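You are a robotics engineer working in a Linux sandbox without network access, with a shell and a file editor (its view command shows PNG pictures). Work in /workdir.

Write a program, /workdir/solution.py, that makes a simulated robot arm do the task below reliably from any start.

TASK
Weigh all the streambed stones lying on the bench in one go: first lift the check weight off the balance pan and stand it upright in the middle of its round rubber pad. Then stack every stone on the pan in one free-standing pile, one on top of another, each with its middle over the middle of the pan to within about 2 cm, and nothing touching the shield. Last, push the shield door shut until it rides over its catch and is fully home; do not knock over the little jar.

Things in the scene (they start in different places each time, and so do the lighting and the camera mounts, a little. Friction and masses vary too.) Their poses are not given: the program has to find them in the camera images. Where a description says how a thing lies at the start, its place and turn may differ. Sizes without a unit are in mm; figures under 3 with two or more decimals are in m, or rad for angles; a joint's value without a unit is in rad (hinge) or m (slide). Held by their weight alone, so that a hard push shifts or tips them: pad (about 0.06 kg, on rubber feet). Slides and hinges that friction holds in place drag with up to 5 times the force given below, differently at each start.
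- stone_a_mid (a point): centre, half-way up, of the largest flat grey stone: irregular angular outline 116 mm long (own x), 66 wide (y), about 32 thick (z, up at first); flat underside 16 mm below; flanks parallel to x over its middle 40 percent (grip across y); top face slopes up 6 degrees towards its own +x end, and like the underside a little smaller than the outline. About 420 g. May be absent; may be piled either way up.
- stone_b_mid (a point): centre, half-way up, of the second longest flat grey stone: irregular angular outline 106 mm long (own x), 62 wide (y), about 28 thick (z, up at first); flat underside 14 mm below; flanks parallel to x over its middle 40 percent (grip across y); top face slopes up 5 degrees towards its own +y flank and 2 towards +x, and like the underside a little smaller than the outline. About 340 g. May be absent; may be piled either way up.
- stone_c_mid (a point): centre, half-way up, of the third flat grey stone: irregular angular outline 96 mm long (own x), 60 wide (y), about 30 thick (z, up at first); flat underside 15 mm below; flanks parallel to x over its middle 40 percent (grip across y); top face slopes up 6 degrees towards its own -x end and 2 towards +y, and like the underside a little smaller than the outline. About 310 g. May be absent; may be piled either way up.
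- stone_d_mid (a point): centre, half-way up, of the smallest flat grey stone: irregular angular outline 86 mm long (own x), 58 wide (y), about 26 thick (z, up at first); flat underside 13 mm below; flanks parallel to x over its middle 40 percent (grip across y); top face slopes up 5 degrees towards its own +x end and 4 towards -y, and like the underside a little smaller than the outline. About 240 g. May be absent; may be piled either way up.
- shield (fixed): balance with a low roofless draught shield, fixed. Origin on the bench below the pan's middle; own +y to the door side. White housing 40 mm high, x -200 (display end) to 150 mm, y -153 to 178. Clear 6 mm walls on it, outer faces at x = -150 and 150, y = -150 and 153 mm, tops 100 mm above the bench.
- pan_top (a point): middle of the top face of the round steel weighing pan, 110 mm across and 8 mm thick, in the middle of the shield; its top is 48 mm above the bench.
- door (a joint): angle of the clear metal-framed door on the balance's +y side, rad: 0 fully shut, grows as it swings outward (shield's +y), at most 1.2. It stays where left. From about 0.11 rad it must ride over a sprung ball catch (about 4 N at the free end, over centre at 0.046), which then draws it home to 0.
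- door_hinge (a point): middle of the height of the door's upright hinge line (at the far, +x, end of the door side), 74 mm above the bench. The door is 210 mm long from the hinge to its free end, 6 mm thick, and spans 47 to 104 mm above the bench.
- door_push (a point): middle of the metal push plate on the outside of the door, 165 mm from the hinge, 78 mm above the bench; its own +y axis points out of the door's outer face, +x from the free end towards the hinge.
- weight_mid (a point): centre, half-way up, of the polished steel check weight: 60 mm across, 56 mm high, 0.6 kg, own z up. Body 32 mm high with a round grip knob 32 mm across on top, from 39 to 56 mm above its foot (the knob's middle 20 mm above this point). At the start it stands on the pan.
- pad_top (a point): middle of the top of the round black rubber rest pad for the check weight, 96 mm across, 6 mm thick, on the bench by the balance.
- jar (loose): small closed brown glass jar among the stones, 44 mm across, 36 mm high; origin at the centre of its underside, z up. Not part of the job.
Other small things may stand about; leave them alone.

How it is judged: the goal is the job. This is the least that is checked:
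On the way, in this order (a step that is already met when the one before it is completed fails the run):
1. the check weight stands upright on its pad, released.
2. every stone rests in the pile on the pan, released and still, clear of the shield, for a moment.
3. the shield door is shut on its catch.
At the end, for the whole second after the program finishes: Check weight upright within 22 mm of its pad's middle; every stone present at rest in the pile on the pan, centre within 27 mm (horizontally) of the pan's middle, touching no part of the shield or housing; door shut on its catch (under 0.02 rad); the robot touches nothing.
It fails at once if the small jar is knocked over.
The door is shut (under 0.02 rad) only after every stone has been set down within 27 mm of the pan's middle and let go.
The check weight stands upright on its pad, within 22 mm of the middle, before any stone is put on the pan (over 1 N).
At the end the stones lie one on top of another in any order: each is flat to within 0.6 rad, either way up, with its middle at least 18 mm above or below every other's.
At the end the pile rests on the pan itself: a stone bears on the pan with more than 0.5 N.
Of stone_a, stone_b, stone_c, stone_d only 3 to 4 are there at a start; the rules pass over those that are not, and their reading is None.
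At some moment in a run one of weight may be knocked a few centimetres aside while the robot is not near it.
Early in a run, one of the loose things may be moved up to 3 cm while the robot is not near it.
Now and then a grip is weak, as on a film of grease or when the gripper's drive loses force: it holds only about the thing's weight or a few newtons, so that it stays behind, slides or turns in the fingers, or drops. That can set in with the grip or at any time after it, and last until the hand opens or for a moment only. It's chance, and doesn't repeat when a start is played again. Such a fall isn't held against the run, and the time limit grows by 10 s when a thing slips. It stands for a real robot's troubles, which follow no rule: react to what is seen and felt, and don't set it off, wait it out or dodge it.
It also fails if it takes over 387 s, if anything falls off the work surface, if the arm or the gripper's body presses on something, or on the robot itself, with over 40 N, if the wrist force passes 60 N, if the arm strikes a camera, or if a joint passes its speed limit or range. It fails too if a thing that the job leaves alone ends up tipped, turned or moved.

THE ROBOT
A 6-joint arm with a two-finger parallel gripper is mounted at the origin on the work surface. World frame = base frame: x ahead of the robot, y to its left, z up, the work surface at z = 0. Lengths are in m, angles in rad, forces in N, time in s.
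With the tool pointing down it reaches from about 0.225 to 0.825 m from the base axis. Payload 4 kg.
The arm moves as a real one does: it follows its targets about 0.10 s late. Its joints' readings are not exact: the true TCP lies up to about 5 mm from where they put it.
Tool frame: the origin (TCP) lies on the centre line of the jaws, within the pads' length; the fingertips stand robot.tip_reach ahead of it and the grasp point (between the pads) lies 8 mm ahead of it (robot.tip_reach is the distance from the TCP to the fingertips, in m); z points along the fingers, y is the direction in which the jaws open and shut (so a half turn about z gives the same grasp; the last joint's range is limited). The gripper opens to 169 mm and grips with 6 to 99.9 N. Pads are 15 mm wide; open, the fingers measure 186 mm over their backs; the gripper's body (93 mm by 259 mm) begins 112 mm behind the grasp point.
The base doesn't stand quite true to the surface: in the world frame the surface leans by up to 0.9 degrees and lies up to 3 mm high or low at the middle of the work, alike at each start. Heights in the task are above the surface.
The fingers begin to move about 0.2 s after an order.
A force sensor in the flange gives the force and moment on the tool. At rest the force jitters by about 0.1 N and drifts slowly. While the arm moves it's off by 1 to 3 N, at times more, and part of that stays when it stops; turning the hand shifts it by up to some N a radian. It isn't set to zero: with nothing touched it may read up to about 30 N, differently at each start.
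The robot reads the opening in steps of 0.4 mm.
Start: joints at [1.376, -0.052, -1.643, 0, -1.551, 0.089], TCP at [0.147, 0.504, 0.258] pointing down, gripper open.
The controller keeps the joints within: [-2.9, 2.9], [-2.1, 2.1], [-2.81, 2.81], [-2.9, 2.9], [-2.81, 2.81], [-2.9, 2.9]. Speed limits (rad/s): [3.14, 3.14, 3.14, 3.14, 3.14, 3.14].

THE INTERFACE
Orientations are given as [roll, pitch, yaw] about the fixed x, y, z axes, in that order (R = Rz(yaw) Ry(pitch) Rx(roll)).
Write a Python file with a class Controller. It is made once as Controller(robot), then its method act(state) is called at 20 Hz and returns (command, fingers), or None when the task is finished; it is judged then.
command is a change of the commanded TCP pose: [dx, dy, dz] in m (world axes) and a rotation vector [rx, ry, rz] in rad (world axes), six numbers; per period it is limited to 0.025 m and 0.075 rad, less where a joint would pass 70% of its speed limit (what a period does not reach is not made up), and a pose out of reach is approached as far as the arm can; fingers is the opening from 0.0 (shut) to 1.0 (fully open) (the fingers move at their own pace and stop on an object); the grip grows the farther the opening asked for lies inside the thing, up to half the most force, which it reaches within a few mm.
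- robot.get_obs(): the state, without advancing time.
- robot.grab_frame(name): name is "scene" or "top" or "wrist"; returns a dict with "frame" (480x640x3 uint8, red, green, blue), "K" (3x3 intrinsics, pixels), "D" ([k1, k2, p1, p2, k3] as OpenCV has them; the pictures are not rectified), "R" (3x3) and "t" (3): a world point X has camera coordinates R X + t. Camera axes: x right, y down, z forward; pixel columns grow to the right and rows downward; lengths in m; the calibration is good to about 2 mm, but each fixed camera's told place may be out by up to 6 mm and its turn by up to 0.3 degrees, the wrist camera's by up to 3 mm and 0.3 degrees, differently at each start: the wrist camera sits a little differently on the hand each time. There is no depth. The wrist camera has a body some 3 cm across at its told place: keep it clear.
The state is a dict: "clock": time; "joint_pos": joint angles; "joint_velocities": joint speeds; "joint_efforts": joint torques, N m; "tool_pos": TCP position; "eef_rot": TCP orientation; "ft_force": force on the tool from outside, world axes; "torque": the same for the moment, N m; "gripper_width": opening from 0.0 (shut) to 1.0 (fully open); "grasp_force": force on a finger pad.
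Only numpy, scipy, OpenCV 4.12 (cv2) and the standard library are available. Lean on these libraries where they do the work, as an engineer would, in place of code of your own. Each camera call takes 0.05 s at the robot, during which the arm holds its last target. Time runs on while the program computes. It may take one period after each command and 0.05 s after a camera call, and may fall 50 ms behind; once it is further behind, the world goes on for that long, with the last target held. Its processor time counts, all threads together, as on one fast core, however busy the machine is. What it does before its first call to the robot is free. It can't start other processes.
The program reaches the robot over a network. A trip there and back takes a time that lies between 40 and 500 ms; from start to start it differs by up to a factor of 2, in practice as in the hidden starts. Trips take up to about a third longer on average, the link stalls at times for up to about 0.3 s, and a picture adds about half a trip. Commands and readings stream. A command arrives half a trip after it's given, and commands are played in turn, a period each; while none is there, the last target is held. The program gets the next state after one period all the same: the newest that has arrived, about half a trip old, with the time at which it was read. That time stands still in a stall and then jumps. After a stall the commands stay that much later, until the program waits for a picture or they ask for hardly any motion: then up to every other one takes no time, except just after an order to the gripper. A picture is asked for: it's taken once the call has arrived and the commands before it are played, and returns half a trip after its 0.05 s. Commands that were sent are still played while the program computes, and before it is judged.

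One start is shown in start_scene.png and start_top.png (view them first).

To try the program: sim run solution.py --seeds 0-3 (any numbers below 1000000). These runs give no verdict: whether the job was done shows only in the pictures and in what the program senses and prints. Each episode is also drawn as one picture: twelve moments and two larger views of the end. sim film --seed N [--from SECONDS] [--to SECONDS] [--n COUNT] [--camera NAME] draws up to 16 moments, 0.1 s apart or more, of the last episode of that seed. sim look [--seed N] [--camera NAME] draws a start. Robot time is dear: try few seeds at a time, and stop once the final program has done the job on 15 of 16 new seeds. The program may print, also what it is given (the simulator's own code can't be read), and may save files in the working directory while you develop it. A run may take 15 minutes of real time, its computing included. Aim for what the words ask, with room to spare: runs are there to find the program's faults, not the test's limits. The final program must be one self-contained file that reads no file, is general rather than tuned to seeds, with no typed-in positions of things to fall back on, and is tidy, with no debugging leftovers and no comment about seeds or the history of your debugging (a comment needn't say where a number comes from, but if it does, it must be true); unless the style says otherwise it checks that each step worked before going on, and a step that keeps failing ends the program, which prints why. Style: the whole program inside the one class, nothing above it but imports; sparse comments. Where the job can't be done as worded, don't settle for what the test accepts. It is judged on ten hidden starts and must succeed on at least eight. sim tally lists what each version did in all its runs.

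View /workdir/start_scene.png

View /workdir/start_top.png

```bash
cd /workdir; ls -la; sim --help; sim run --help; sim look --help; sim film --help; nproc; python3 -V; python3 -c "import scipy,numpy;print(scipy.__version__,numpy.__version__)"; pip list 2>/dev/null
```

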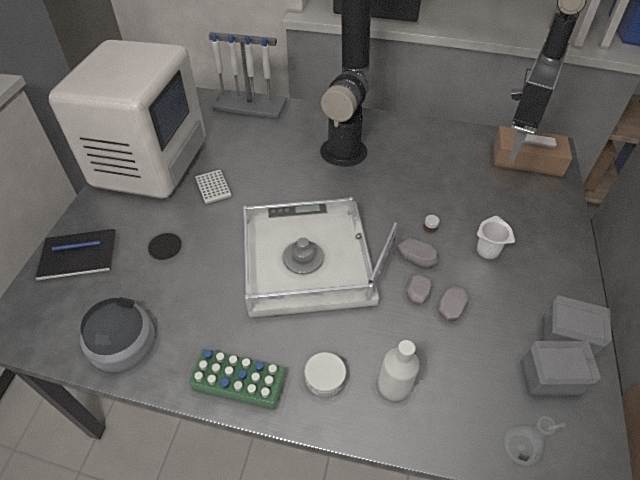

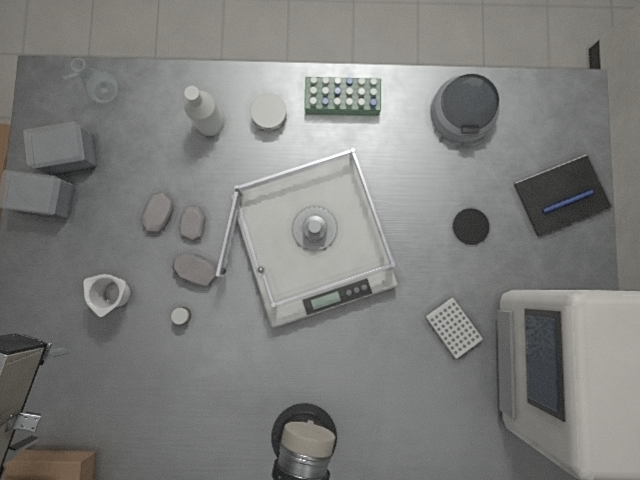

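```text
total 848
drwxr-xr-x  3 agent agent   4096 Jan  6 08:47 .
drwxr-xr-x 23 root  root    4096 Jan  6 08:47 ..
drwxr-xr-x  2 agent agent   4096 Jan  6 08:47 pics
-rw-r--r--  1 agent agent 450225 Jan  1  1970 start_scene.png
-rw-r--r--  1 agent agent 401799 Jan  1  1970 start_top.png
usage: sim [-h] {run,look,film,tally} ...

positional arguments:
  {run,look,film,tally}

options:
  -h, --help            show this help message and exit
usage: sim run [-h] [--seeds SEEDS] [--film] program

positional arguments:
  program

options:
  -h, --help     show this help message and exit
  --seeds SEEDS
  --film
usage: sim look [-h] [--seed SEED] [--camera CAMERA]

options:
  -h, --help       show this help message and exit
  --seed SEED
  --camera CAMERA
usage: sim film [-h] [--seed SEED] [--from START] [--to STOP] [--n N]
                [--camera CAMERA]

options:
  -h, --help       show this help message and exit
  --seed SEED
  --from START
  --to STOP
  --n N
  --camera CAMERA
4
Python 3.13.15
1.16.1 2.3.5
```

```bash
cd /workdir; for s in 0 1 2 3 4 5; do sim look --seed $s --camera top; done; sim look --seed 0 --camera wrist; sim look --seed 0; ls pics; sim tally
```

```text
picture: /workdir/pics/look_1.png
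picture: /workdir/pics/look_2.png
picture: /workdir/pics/look_3.png
picture: /workdir/pics/look_4.png
picture: /workdir/pics/look_5.png
picture: /workdir/pics/look_6.png
picture: /workdir/pics/look_7.png
picture: /workdir/pics/look_8.png
look_1.png
look_2.png
look_3.png
look_4.png
look_5.png
look_6.png
look_7.png
look_8.png
no runs yet
```

```bash
cd /workdir; python3 -c "
import cv2,numpy as np
im=[cv2.imread(f'pics/look_{i}.png') for i in range(1,9)]
print([i.shape for i in im])
cv2.imwrite('m.png',np.vstack([np.hstack(im[i:i+2]) for i in (0,2,4,6)]))"
```

View /workdir/m.png

```text
[(480, 640, 3), (480, 640, 3), (480, 640, 3), (480, 640, 3), (480, 640, 3), (480, 640, 3), (480, 640, 3), (480, 640, 3)]
```

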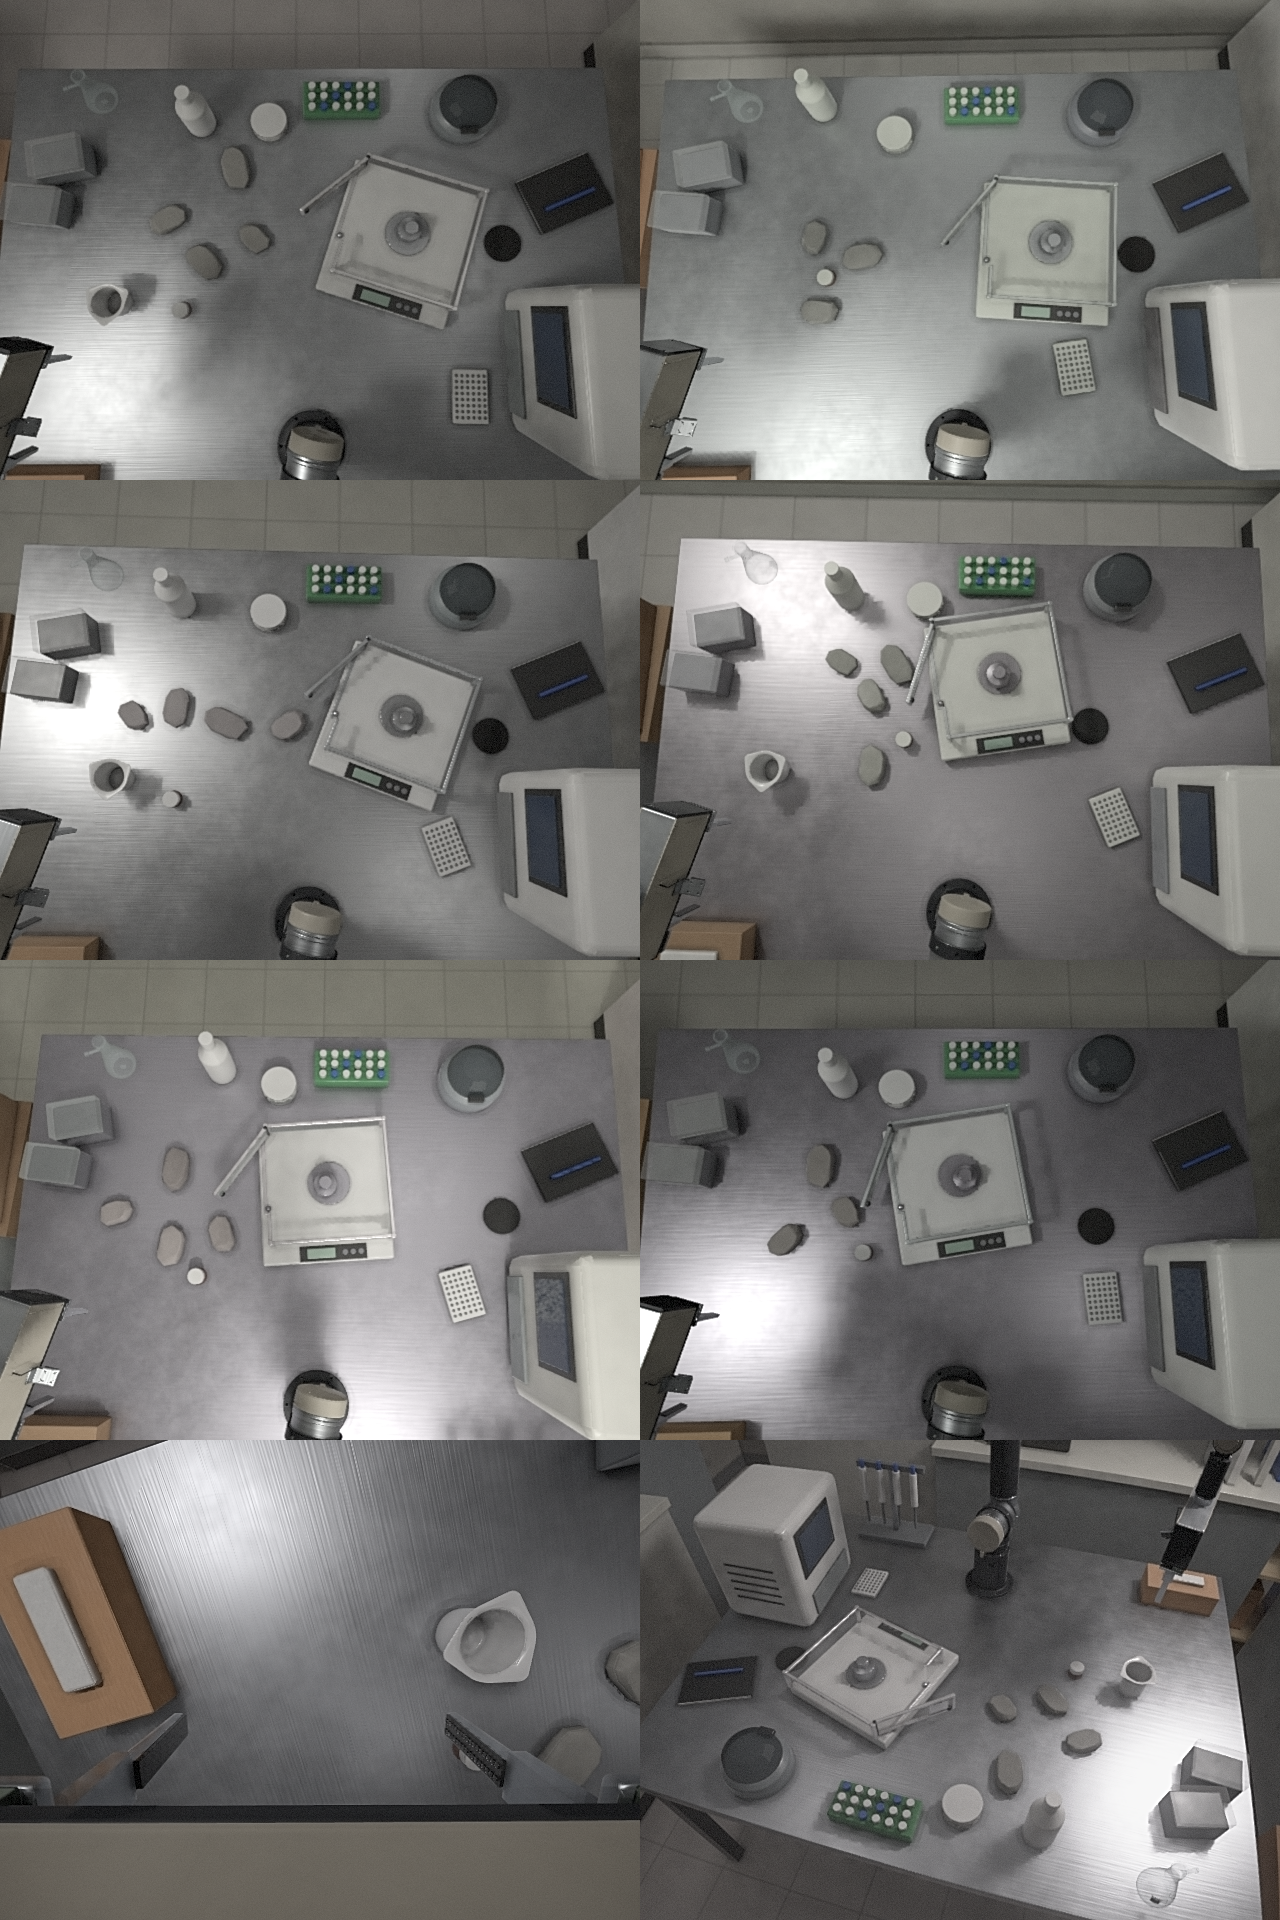

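```bash
cd /workdir; mkdir -p data; cat > ex1.py <<'E'
import numpy as np, pickle, time, os
from scipy.spatial.transform import Rotation as Ro
class Controller:
    def __init__(s, robot):
        s.r=robot; s.g=s.run(); s.f=1.0; s.log=[]; s.fr=[]
    def act(s, st):
        s.st=st; s.log.append(st)
        try: return next(s.g), s.f
        except StopIteration: return None
    def go(s,p,yaw,v=0.3):
        R=Ro.from_euler('xyz',[np.pi,0,yaw]); p=np.array(p,float)
        dp=p-s.p; dr=(R*s.R.inv()).as_rotvec()
        n=int(max(np.linalg.norm(dp)/v,np.linalg.norm(dr)/0.9)*1.5/0.05)+2
        u=np.linspace(0,1,n+1); u=3*u**2-2*u**3
        for d in np.diff(u): yield np.r_[dp*d,dr*d]
        s.p=p; s.R=R
        for i in range(12): yield np.zeros(6)
    def snap(s,*names):
        for n in names:
            f=s.r.grab_frame(n); f['name']=n; f['st']=s.r.get_obs(); s.fr.append(f)
    def run(s):
        np.set_printoptions(precision=4,suppress=True)
        print(s.st, s.r.tip_reach, [a for a in dir(s.r) if a[0]!='_'])
        s.p=np.array(s.st['tool_pos']); s.R=Ro.from_euler('xyz',s.st['eef_rot'])
        s.snap('top','scene','wrist')
        for f in s.fr: print(f['name'],f['K'],f['D'],f['R'],-f['R'].T@f['t'])
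        y0=s.st['eef_rot'][2]
        print('cam in tool', s.R.inv().apply(-f['R'].T@f['t']-s.p), s.R.inv().as_matrix()@f['R'].T)
        for p,dy in [((.4,.35,.28),0),((.5,.3,.28),0),((.5,.15,.28),0),((.5,0,.28),0),((.5,-.15,.28),0),((.45,-.3,.28),0)]:
            yield from s.go(p,y0+dy)
            s.snap('wrist'); print(s.st['clock'],s.st['tool_pos'],s.st['joint_pos'],s.st['ft_force'])
        s.snap('top','scene')
        pickle.dump((s.fr,s.log),open(f'data/ex1_{int(time.time()*10)}_{int(s.fr[0]["frame"].sum())}.pkl','wb'))
E
time sim run ex1.py --seeds 0-1; ls data
```

```text
seed 0: ran (14.72 s)
  peaks (forces smoothed over 0.04 s; joint_speed as a share of its limit): {'wrist_N': 5.6, 'joint_speed': 0.19}
  printed:
    {'clock': 0.0, 'joint_pos': array([ 1.3743, -0.05  , -1.6453,  0.0036, -1.5512,  0.089 ]), 'joint_velocities': array([ 0.0007,  0.0001, -0.0023, -0.0005, -0.0009, -0.    ]), 'joint_efforts': array([  0.2124, -20.2767,  22.146 ,  -1.3225,  -0.0127,   0.0321]), 'tool_pos': array([0.1463, 0.5032, 0.2549]), 'eef_rot': array([-3.1384,  0.0051,  1.2853]), 'ft_force': array([  4.4457,   8.1009, -13.5406]), 'torque': array([ 0.2069, -0.2646, -0.0891]), 'grasp_force': 0.0, 'gripper_width': 1.0000532292405961} 0.019 ['Unreachable', 'get_obs', 'grab_frame', 'tip_reach']
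    top [[469.9489   0.     321.787 ]
     [  0.     469.9489 234.3021]
     [  0.       0.       1.    ]] [0.0028 0.     0.     0.     0.    ] [[-0.0074 -1.      0.006 ]
     [-0.9873  0.0063 -0.1585]
     [ 0.1585 -0.0071 -0.9873]] [ 0.3255 -0.0182  1.2016]
    scene [[469.3328   0.     306.9483]
     [  0.     469.3328 242.256 ]
     [  0.       0.       1.    ]] [-0.0894  0.      0.      0.      0.    ] [[-0.2614  0.9652  0.0002]
     [ 0.7654  0.2074 -0.6093]
     [-0.5881 -0.1591 -0.7929]] [1.2243 0.189  1.0564]
    wrist [[358.0894   0.     306.0774]
     [  0.     358.0894 241.559 ]
     [  0.       0.       1.    ]] [-0.0063  0.      0.      0.      0.    ] [[ 0.9597 -0.2811 -0.0034]
     [-0.2719 -0.9314  0.2419]
     [-0.0711 -0.2312 -0.9703]] [0.166  0.5836 0.4596]
    cam in tool [ 0.0817 -0.0044 -0.2051] [[ 0.0006 -0.9715 -0.2369]
     [ 1.      0.0007 -0.0001]
     [ 0.0002 -0.2369  0.9715]]
    3.1583 [0.401  0.3504 0.2825] [ 0.8063 -0.0394 -1.5846 -0.001  -1.5903 -0.4803] [  4.5445   8.3106 -14.3396]
    4.825 [0.5008 0.3008 0.2826] [ 0.62    0.0882 -1.4544  0.001  -1.5926 -0.6664] [  3.5318   8.4935 -13.9685]
    6.6583 [0.5007 0.1501 0.2826] [ 0.3794 -0.0621 -1.6061  0.0016 -1.5928 -0.9069] [  4.1099   8.7109 -13.4396]
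    8.4917 [0.5007 0.0006 0.2827] [ 0.0918 -0.1166 -1.6567  0.0034 -1.5964 -1.1948] [  4.0413   8.2821 -13.4206]
    10.3583 [ 0.5006 -0.1488  0.2824] [-0.204  -0.0618 -1.6058  0.0061 -1.594  -1.4904] [  4.3844   7.9335 -13.5797]
    12.1833 [ 0.4505 -0.2997  0.2827] [-0.5043 -0.0144 -1.5592  0.005  -1.5945 -1.7908] [  4.6225   8.6083 -14.0249]
seed 1: ran (14.01 s)
  peaks (forces smoothed over 0.04 s; joint_speed as a share of its limit): {'wrist_N': 3.09, 'joint_speed': 0.2}
  printed:
    {'clock': 0.0, 'joint_pos': array([ 1.3743, -0.05  , -1.6453,  0.0036, -1.5512,  0.089 ]), 'joint_velocities': array([-0.0003,  0.0008, -0.0021,  0.    ,  0.0019,  0.0013]), 'joint_efforts': array([  0.2133, -20.2824,  22.1481,  -1.3219,  -0.0079,   0.0344]), 'tool_pos': array([0.1462, 0.5032, 0.2549]), 'eef_rot': array([-3.1385,  0.0052,  1.2852]), 'ft_force': array([ 1.0837, -8.0392, -3.5002]), 'torque': array([-0.0782,  0.0343, -0.0833]), 'grasp_force': 0.0, 'gripper_width': 1.0000532292405961} 0.019 ['Unreachable', 'get_obs', 'grab_frame', 'tip_reach']
    top [[469.9489   0.     321.787 ]
     [  0.     469.9489 234.3021]
     [  0.       0.       1.    ]] [0.0028 0.     0.     0.     0.    ] [[-0.0199 -0.9998  0.0001]
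     [-0.9857  0.0196 -0.1672]
     [ 0.1672 -0.0035 -0.9859]] [ 0.3078 -0.0075  1.2225]
    scene [[469.3328   0.     306.9483]
     [  0.     469.3328 242.256 ]
     [  0.       0.       1.    ]] [-0.0894  0.      0.      0.      0.    ] [[-0.2241  0.9746  0.0004]
     [ 0.7664  0.1764 -0.6177]
     [-0.6021 -0.1381 -0.7864]] [1.2275 0.1674 1.0182]
    wrist [[358.0894   0.     306.0774]
     [  0.     358.0894 241.559 ]
     [  0.       0.       1.    ]] [-0.0063  0.      0.      0.      0.    ] [[ 0.9597 -0.2811 -0.0034]
     [-0.2719 -0.9314  0.2419]
     [-0.0711 -0.2312 -0.9703]] [0.166  0.5836 0.4596]
    cam in tool [ 0.0817 -0.0044 -0.2051] [[ 0.0007 -0.9715 -0.2369]
     [ 1.      0.0007 -0.0001]
     [ 0.0002 -0.2369  0.9715]]
    2.9917 [0.4009 0.3503 0.2826] [ 0.8063 -0.0393 -1.5845 -0.0009 -1.5907 -0.4807] [ 0.4734 -7.5781 -3.8508]
    4.5833 [0.5009 0.3008 0.2827] [ 0.6201  0.0882 -1.4543  0.0007 -1.5927 -0.6662] [ 0.5821 -7.4613 -3.8083]
    6.35 [0.5007 0.1503 0.2826] [ 0.3793 -0.0621 -1.6061  0.0021 -1.5926 -0.9074] [ 0.7214 -7.5416 -3.8819]
    8.1083 [0.5007 0.0005 0.2827] [ 0.0916 -0.1166 -1.6566  0.0033 -1.5965 -1.1949] [ 1.408  -7.8246 -3.4255]
    9.8917 [ 0.5006 -0.1494  0.2826] [-0.2041 -0.0617 -1.6055  0.0047 -1.5939 -1.4913] [ 0.9535 -7.503  -3.3196]
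    11.6833 [ 0.4506 -0.2993  0.2827] [-0.5042 -0.0143 -1.5592  0.0059 -1.5946 -1.7904] [ 1.7333 -7.8343 -3.6151]
seed 0 drawn, picture: /workdir/pics/film_2_0.png
seed 1 drawn, picture: /workdir/pics/film_2_1.png
2 run
ex1_17992253622_114352659.pkl
ex1_17992253629_92682256.pkl

real	0m13.772s
user	0m0.023s
sys	0m0.004s
```

```bash
cd /workdir; python3 -c "
import cv2,numpy as np,pickle,glob
for k,g in enumerate(sorted(glob.glob('data/ex1*'))):
  fr,log=pickle.load(open(g,'rb'))
  im=[f['frame'][...,::-1] for f in fr[3:]]
  cv2.imwrite(f'm{k}.png',np.vstack([np.hstack(im[i:i+2]) for i in (0,2,4,6)]))"
```

View /workdir/m0.png

View /workdir/m1.png

View /workdir/pics/film_2_0.png

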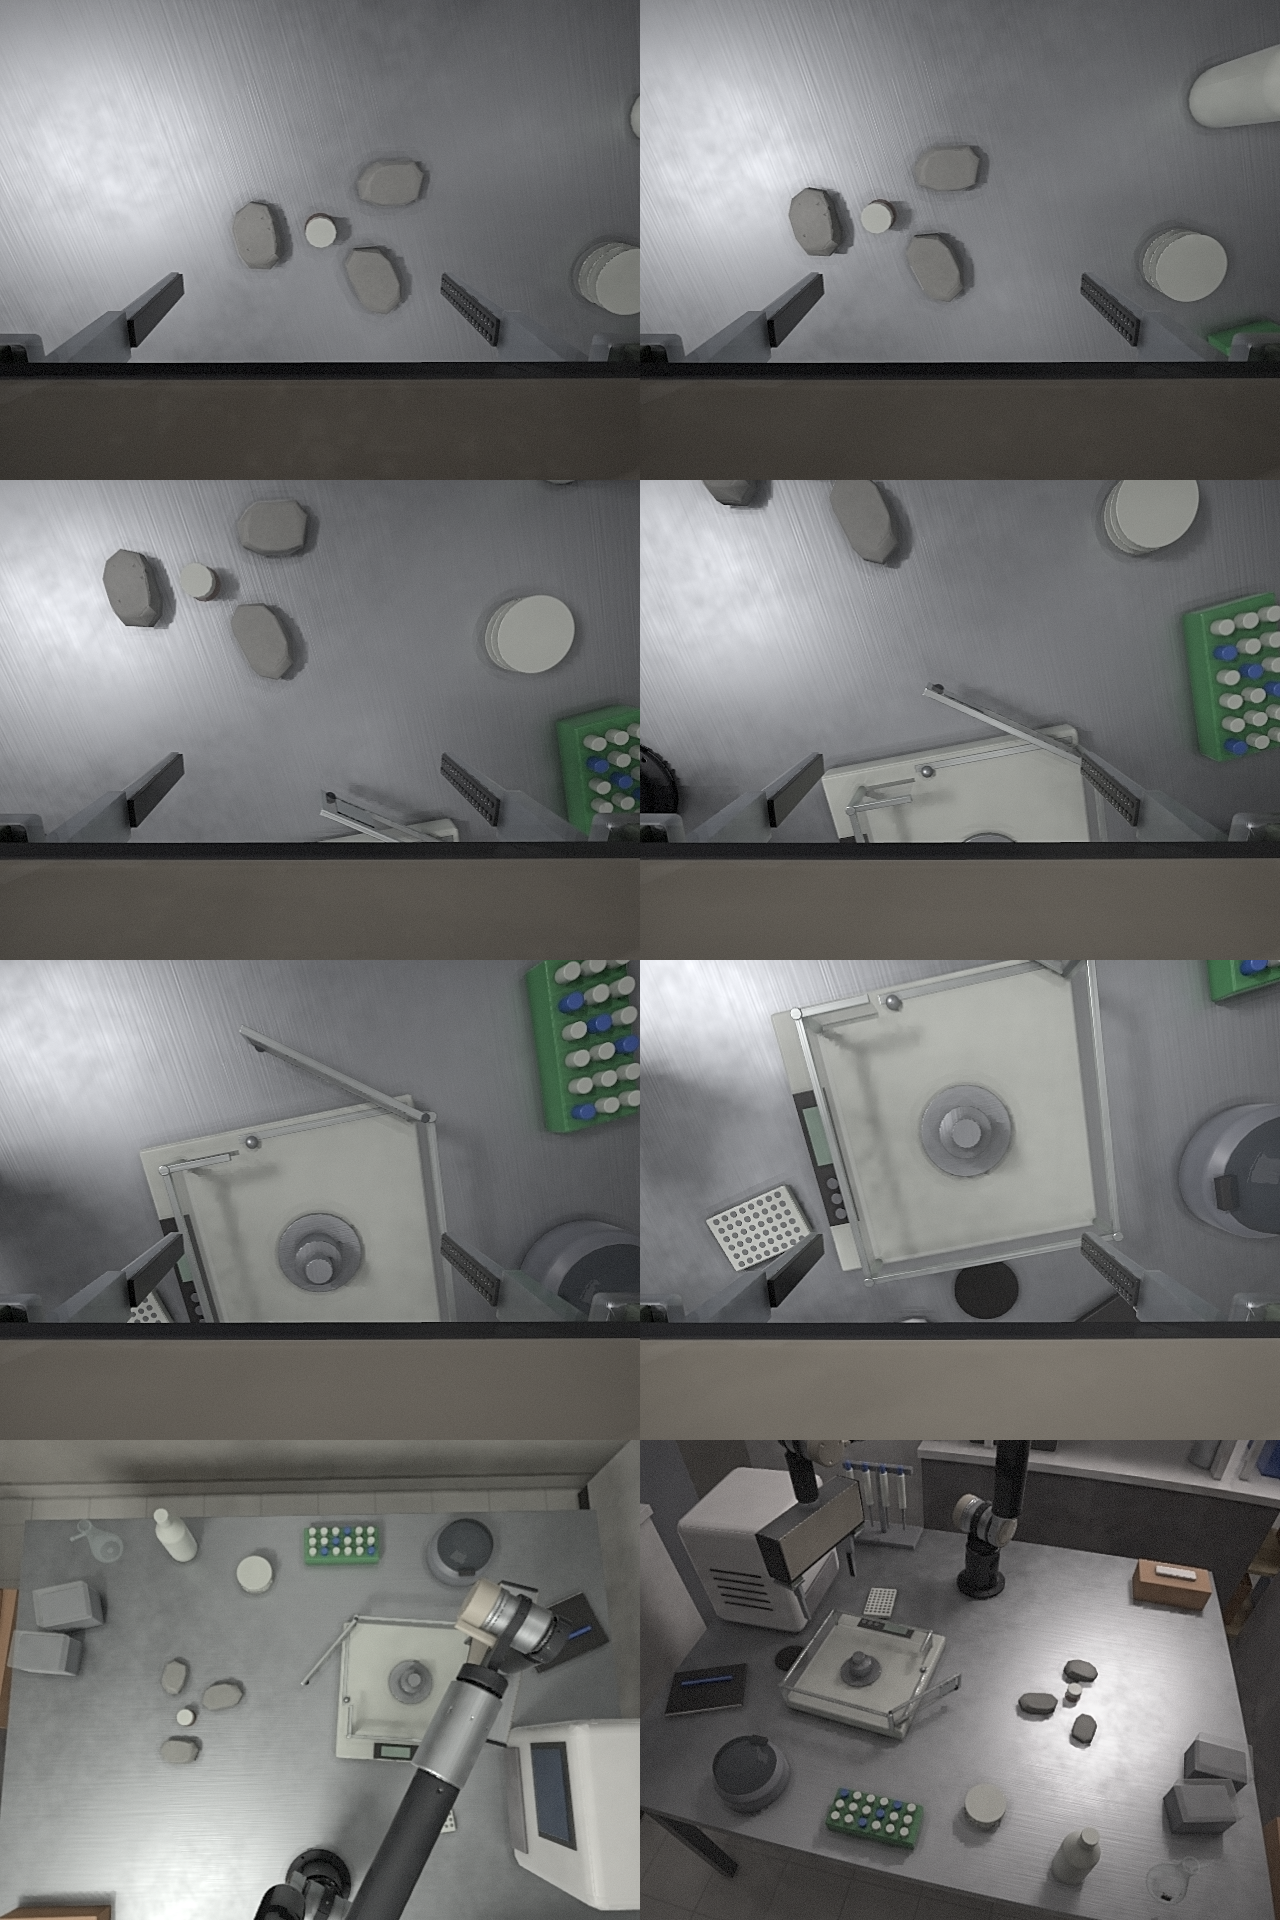

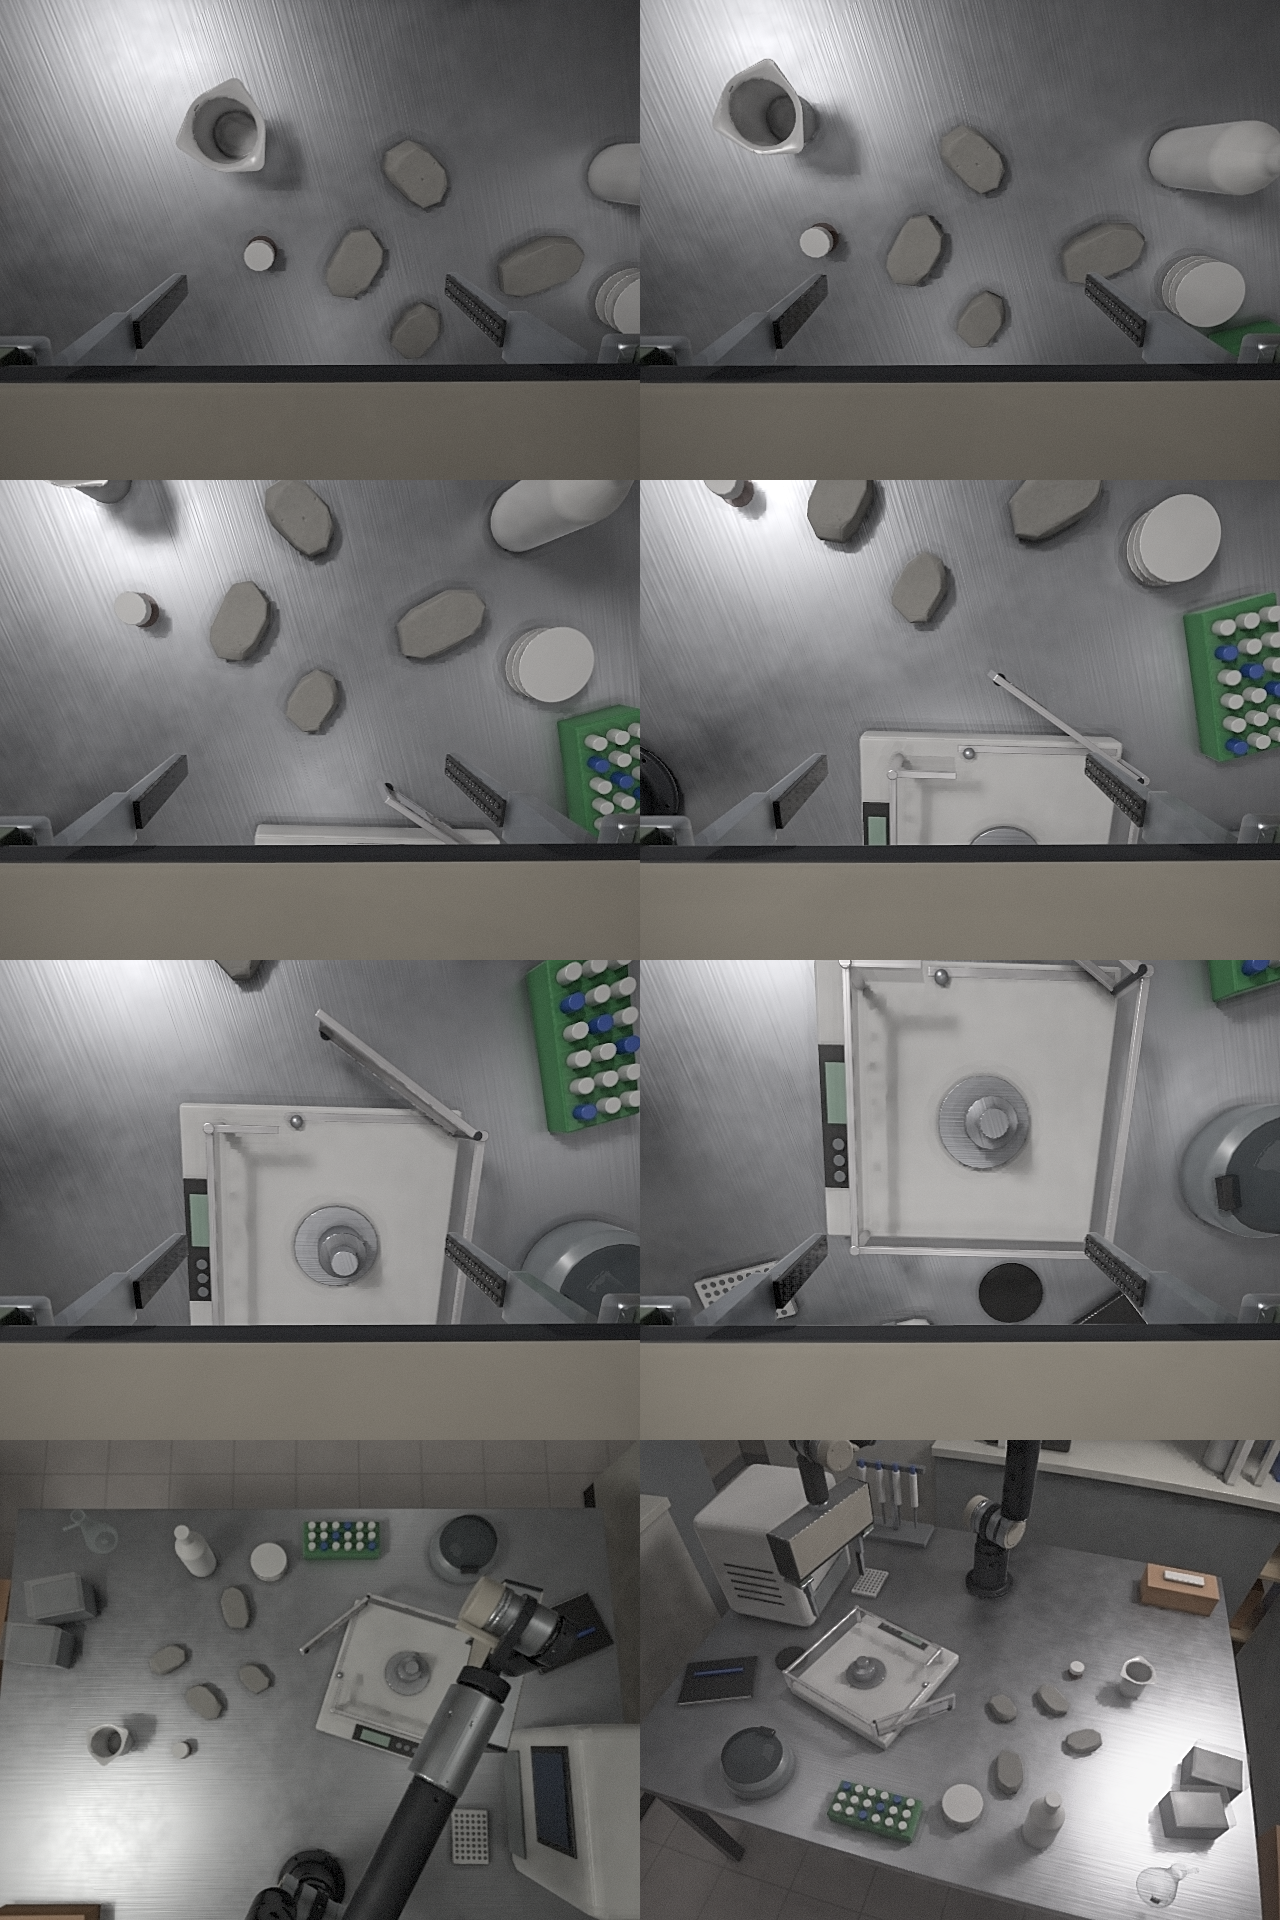

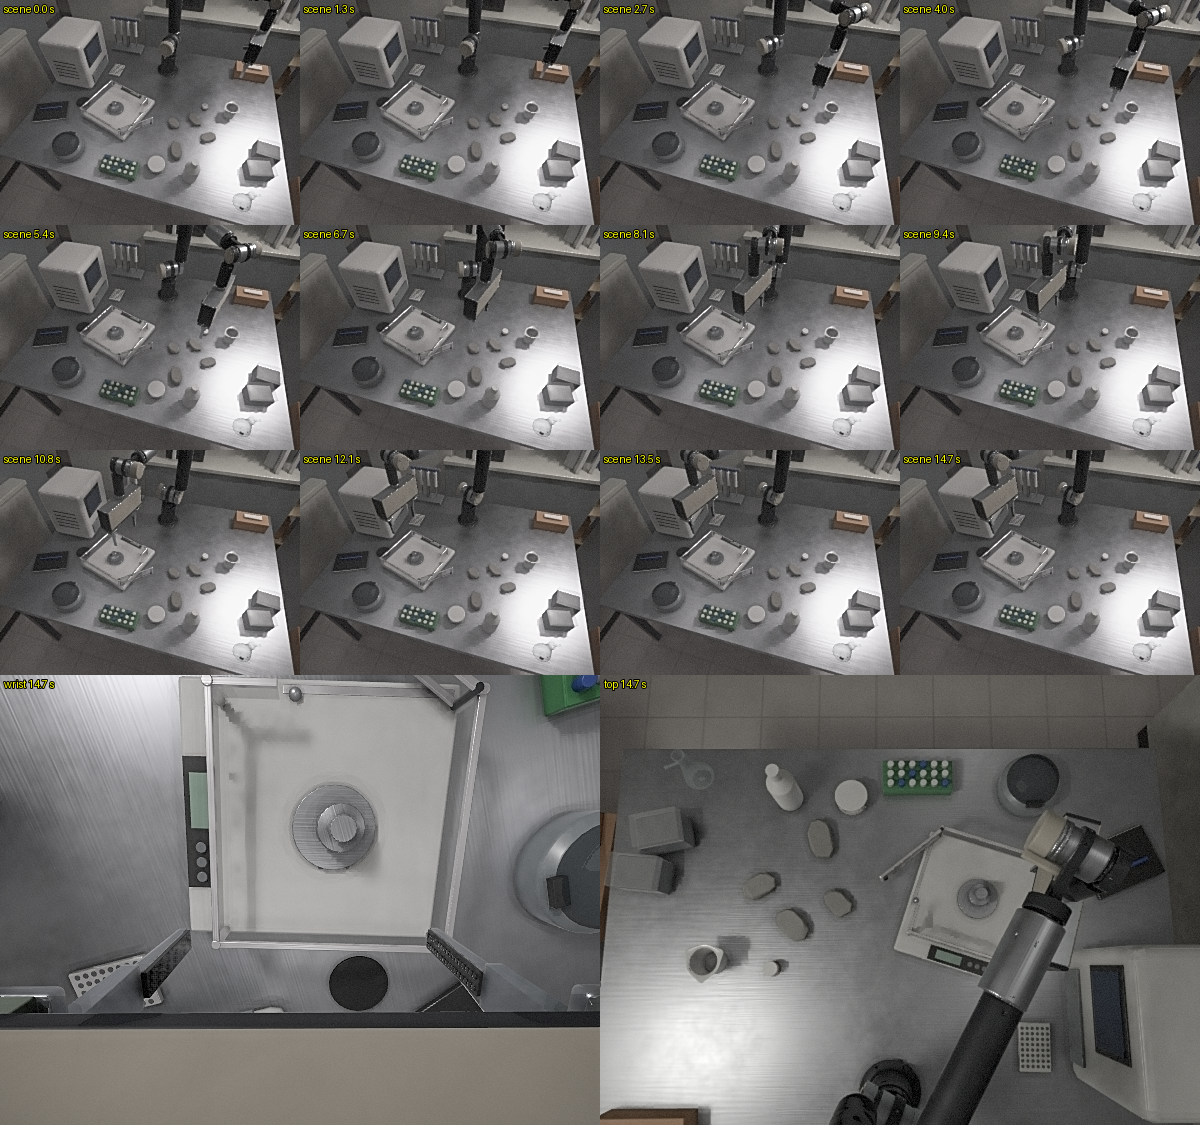

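```bash
cd /workdir; mkdir -p looks; for s in $(seq 0 35); do for c in top scene; do p=$(sim look --seed $s --camera $c | awk '{print $2}'); mv $p looks/${c}_$s.png; done; done; python3 -c "
import cv2,numpy as np
im=[cv2.imread(f'looks/top_{i}.png')[50:370,60:560] for i in range(6,36)]
cv2.imwrite('m0.png',np.vstack([np.hstack(im[i:i+3]) for i in range(0,15,3)]))
cv2.imwrite('m1.png',np.vstack([np.hstack(im[i:i+3]) for i in range(15,30,3)]))
"
```

View /workdir/m0.png

View /workdir/m1.png

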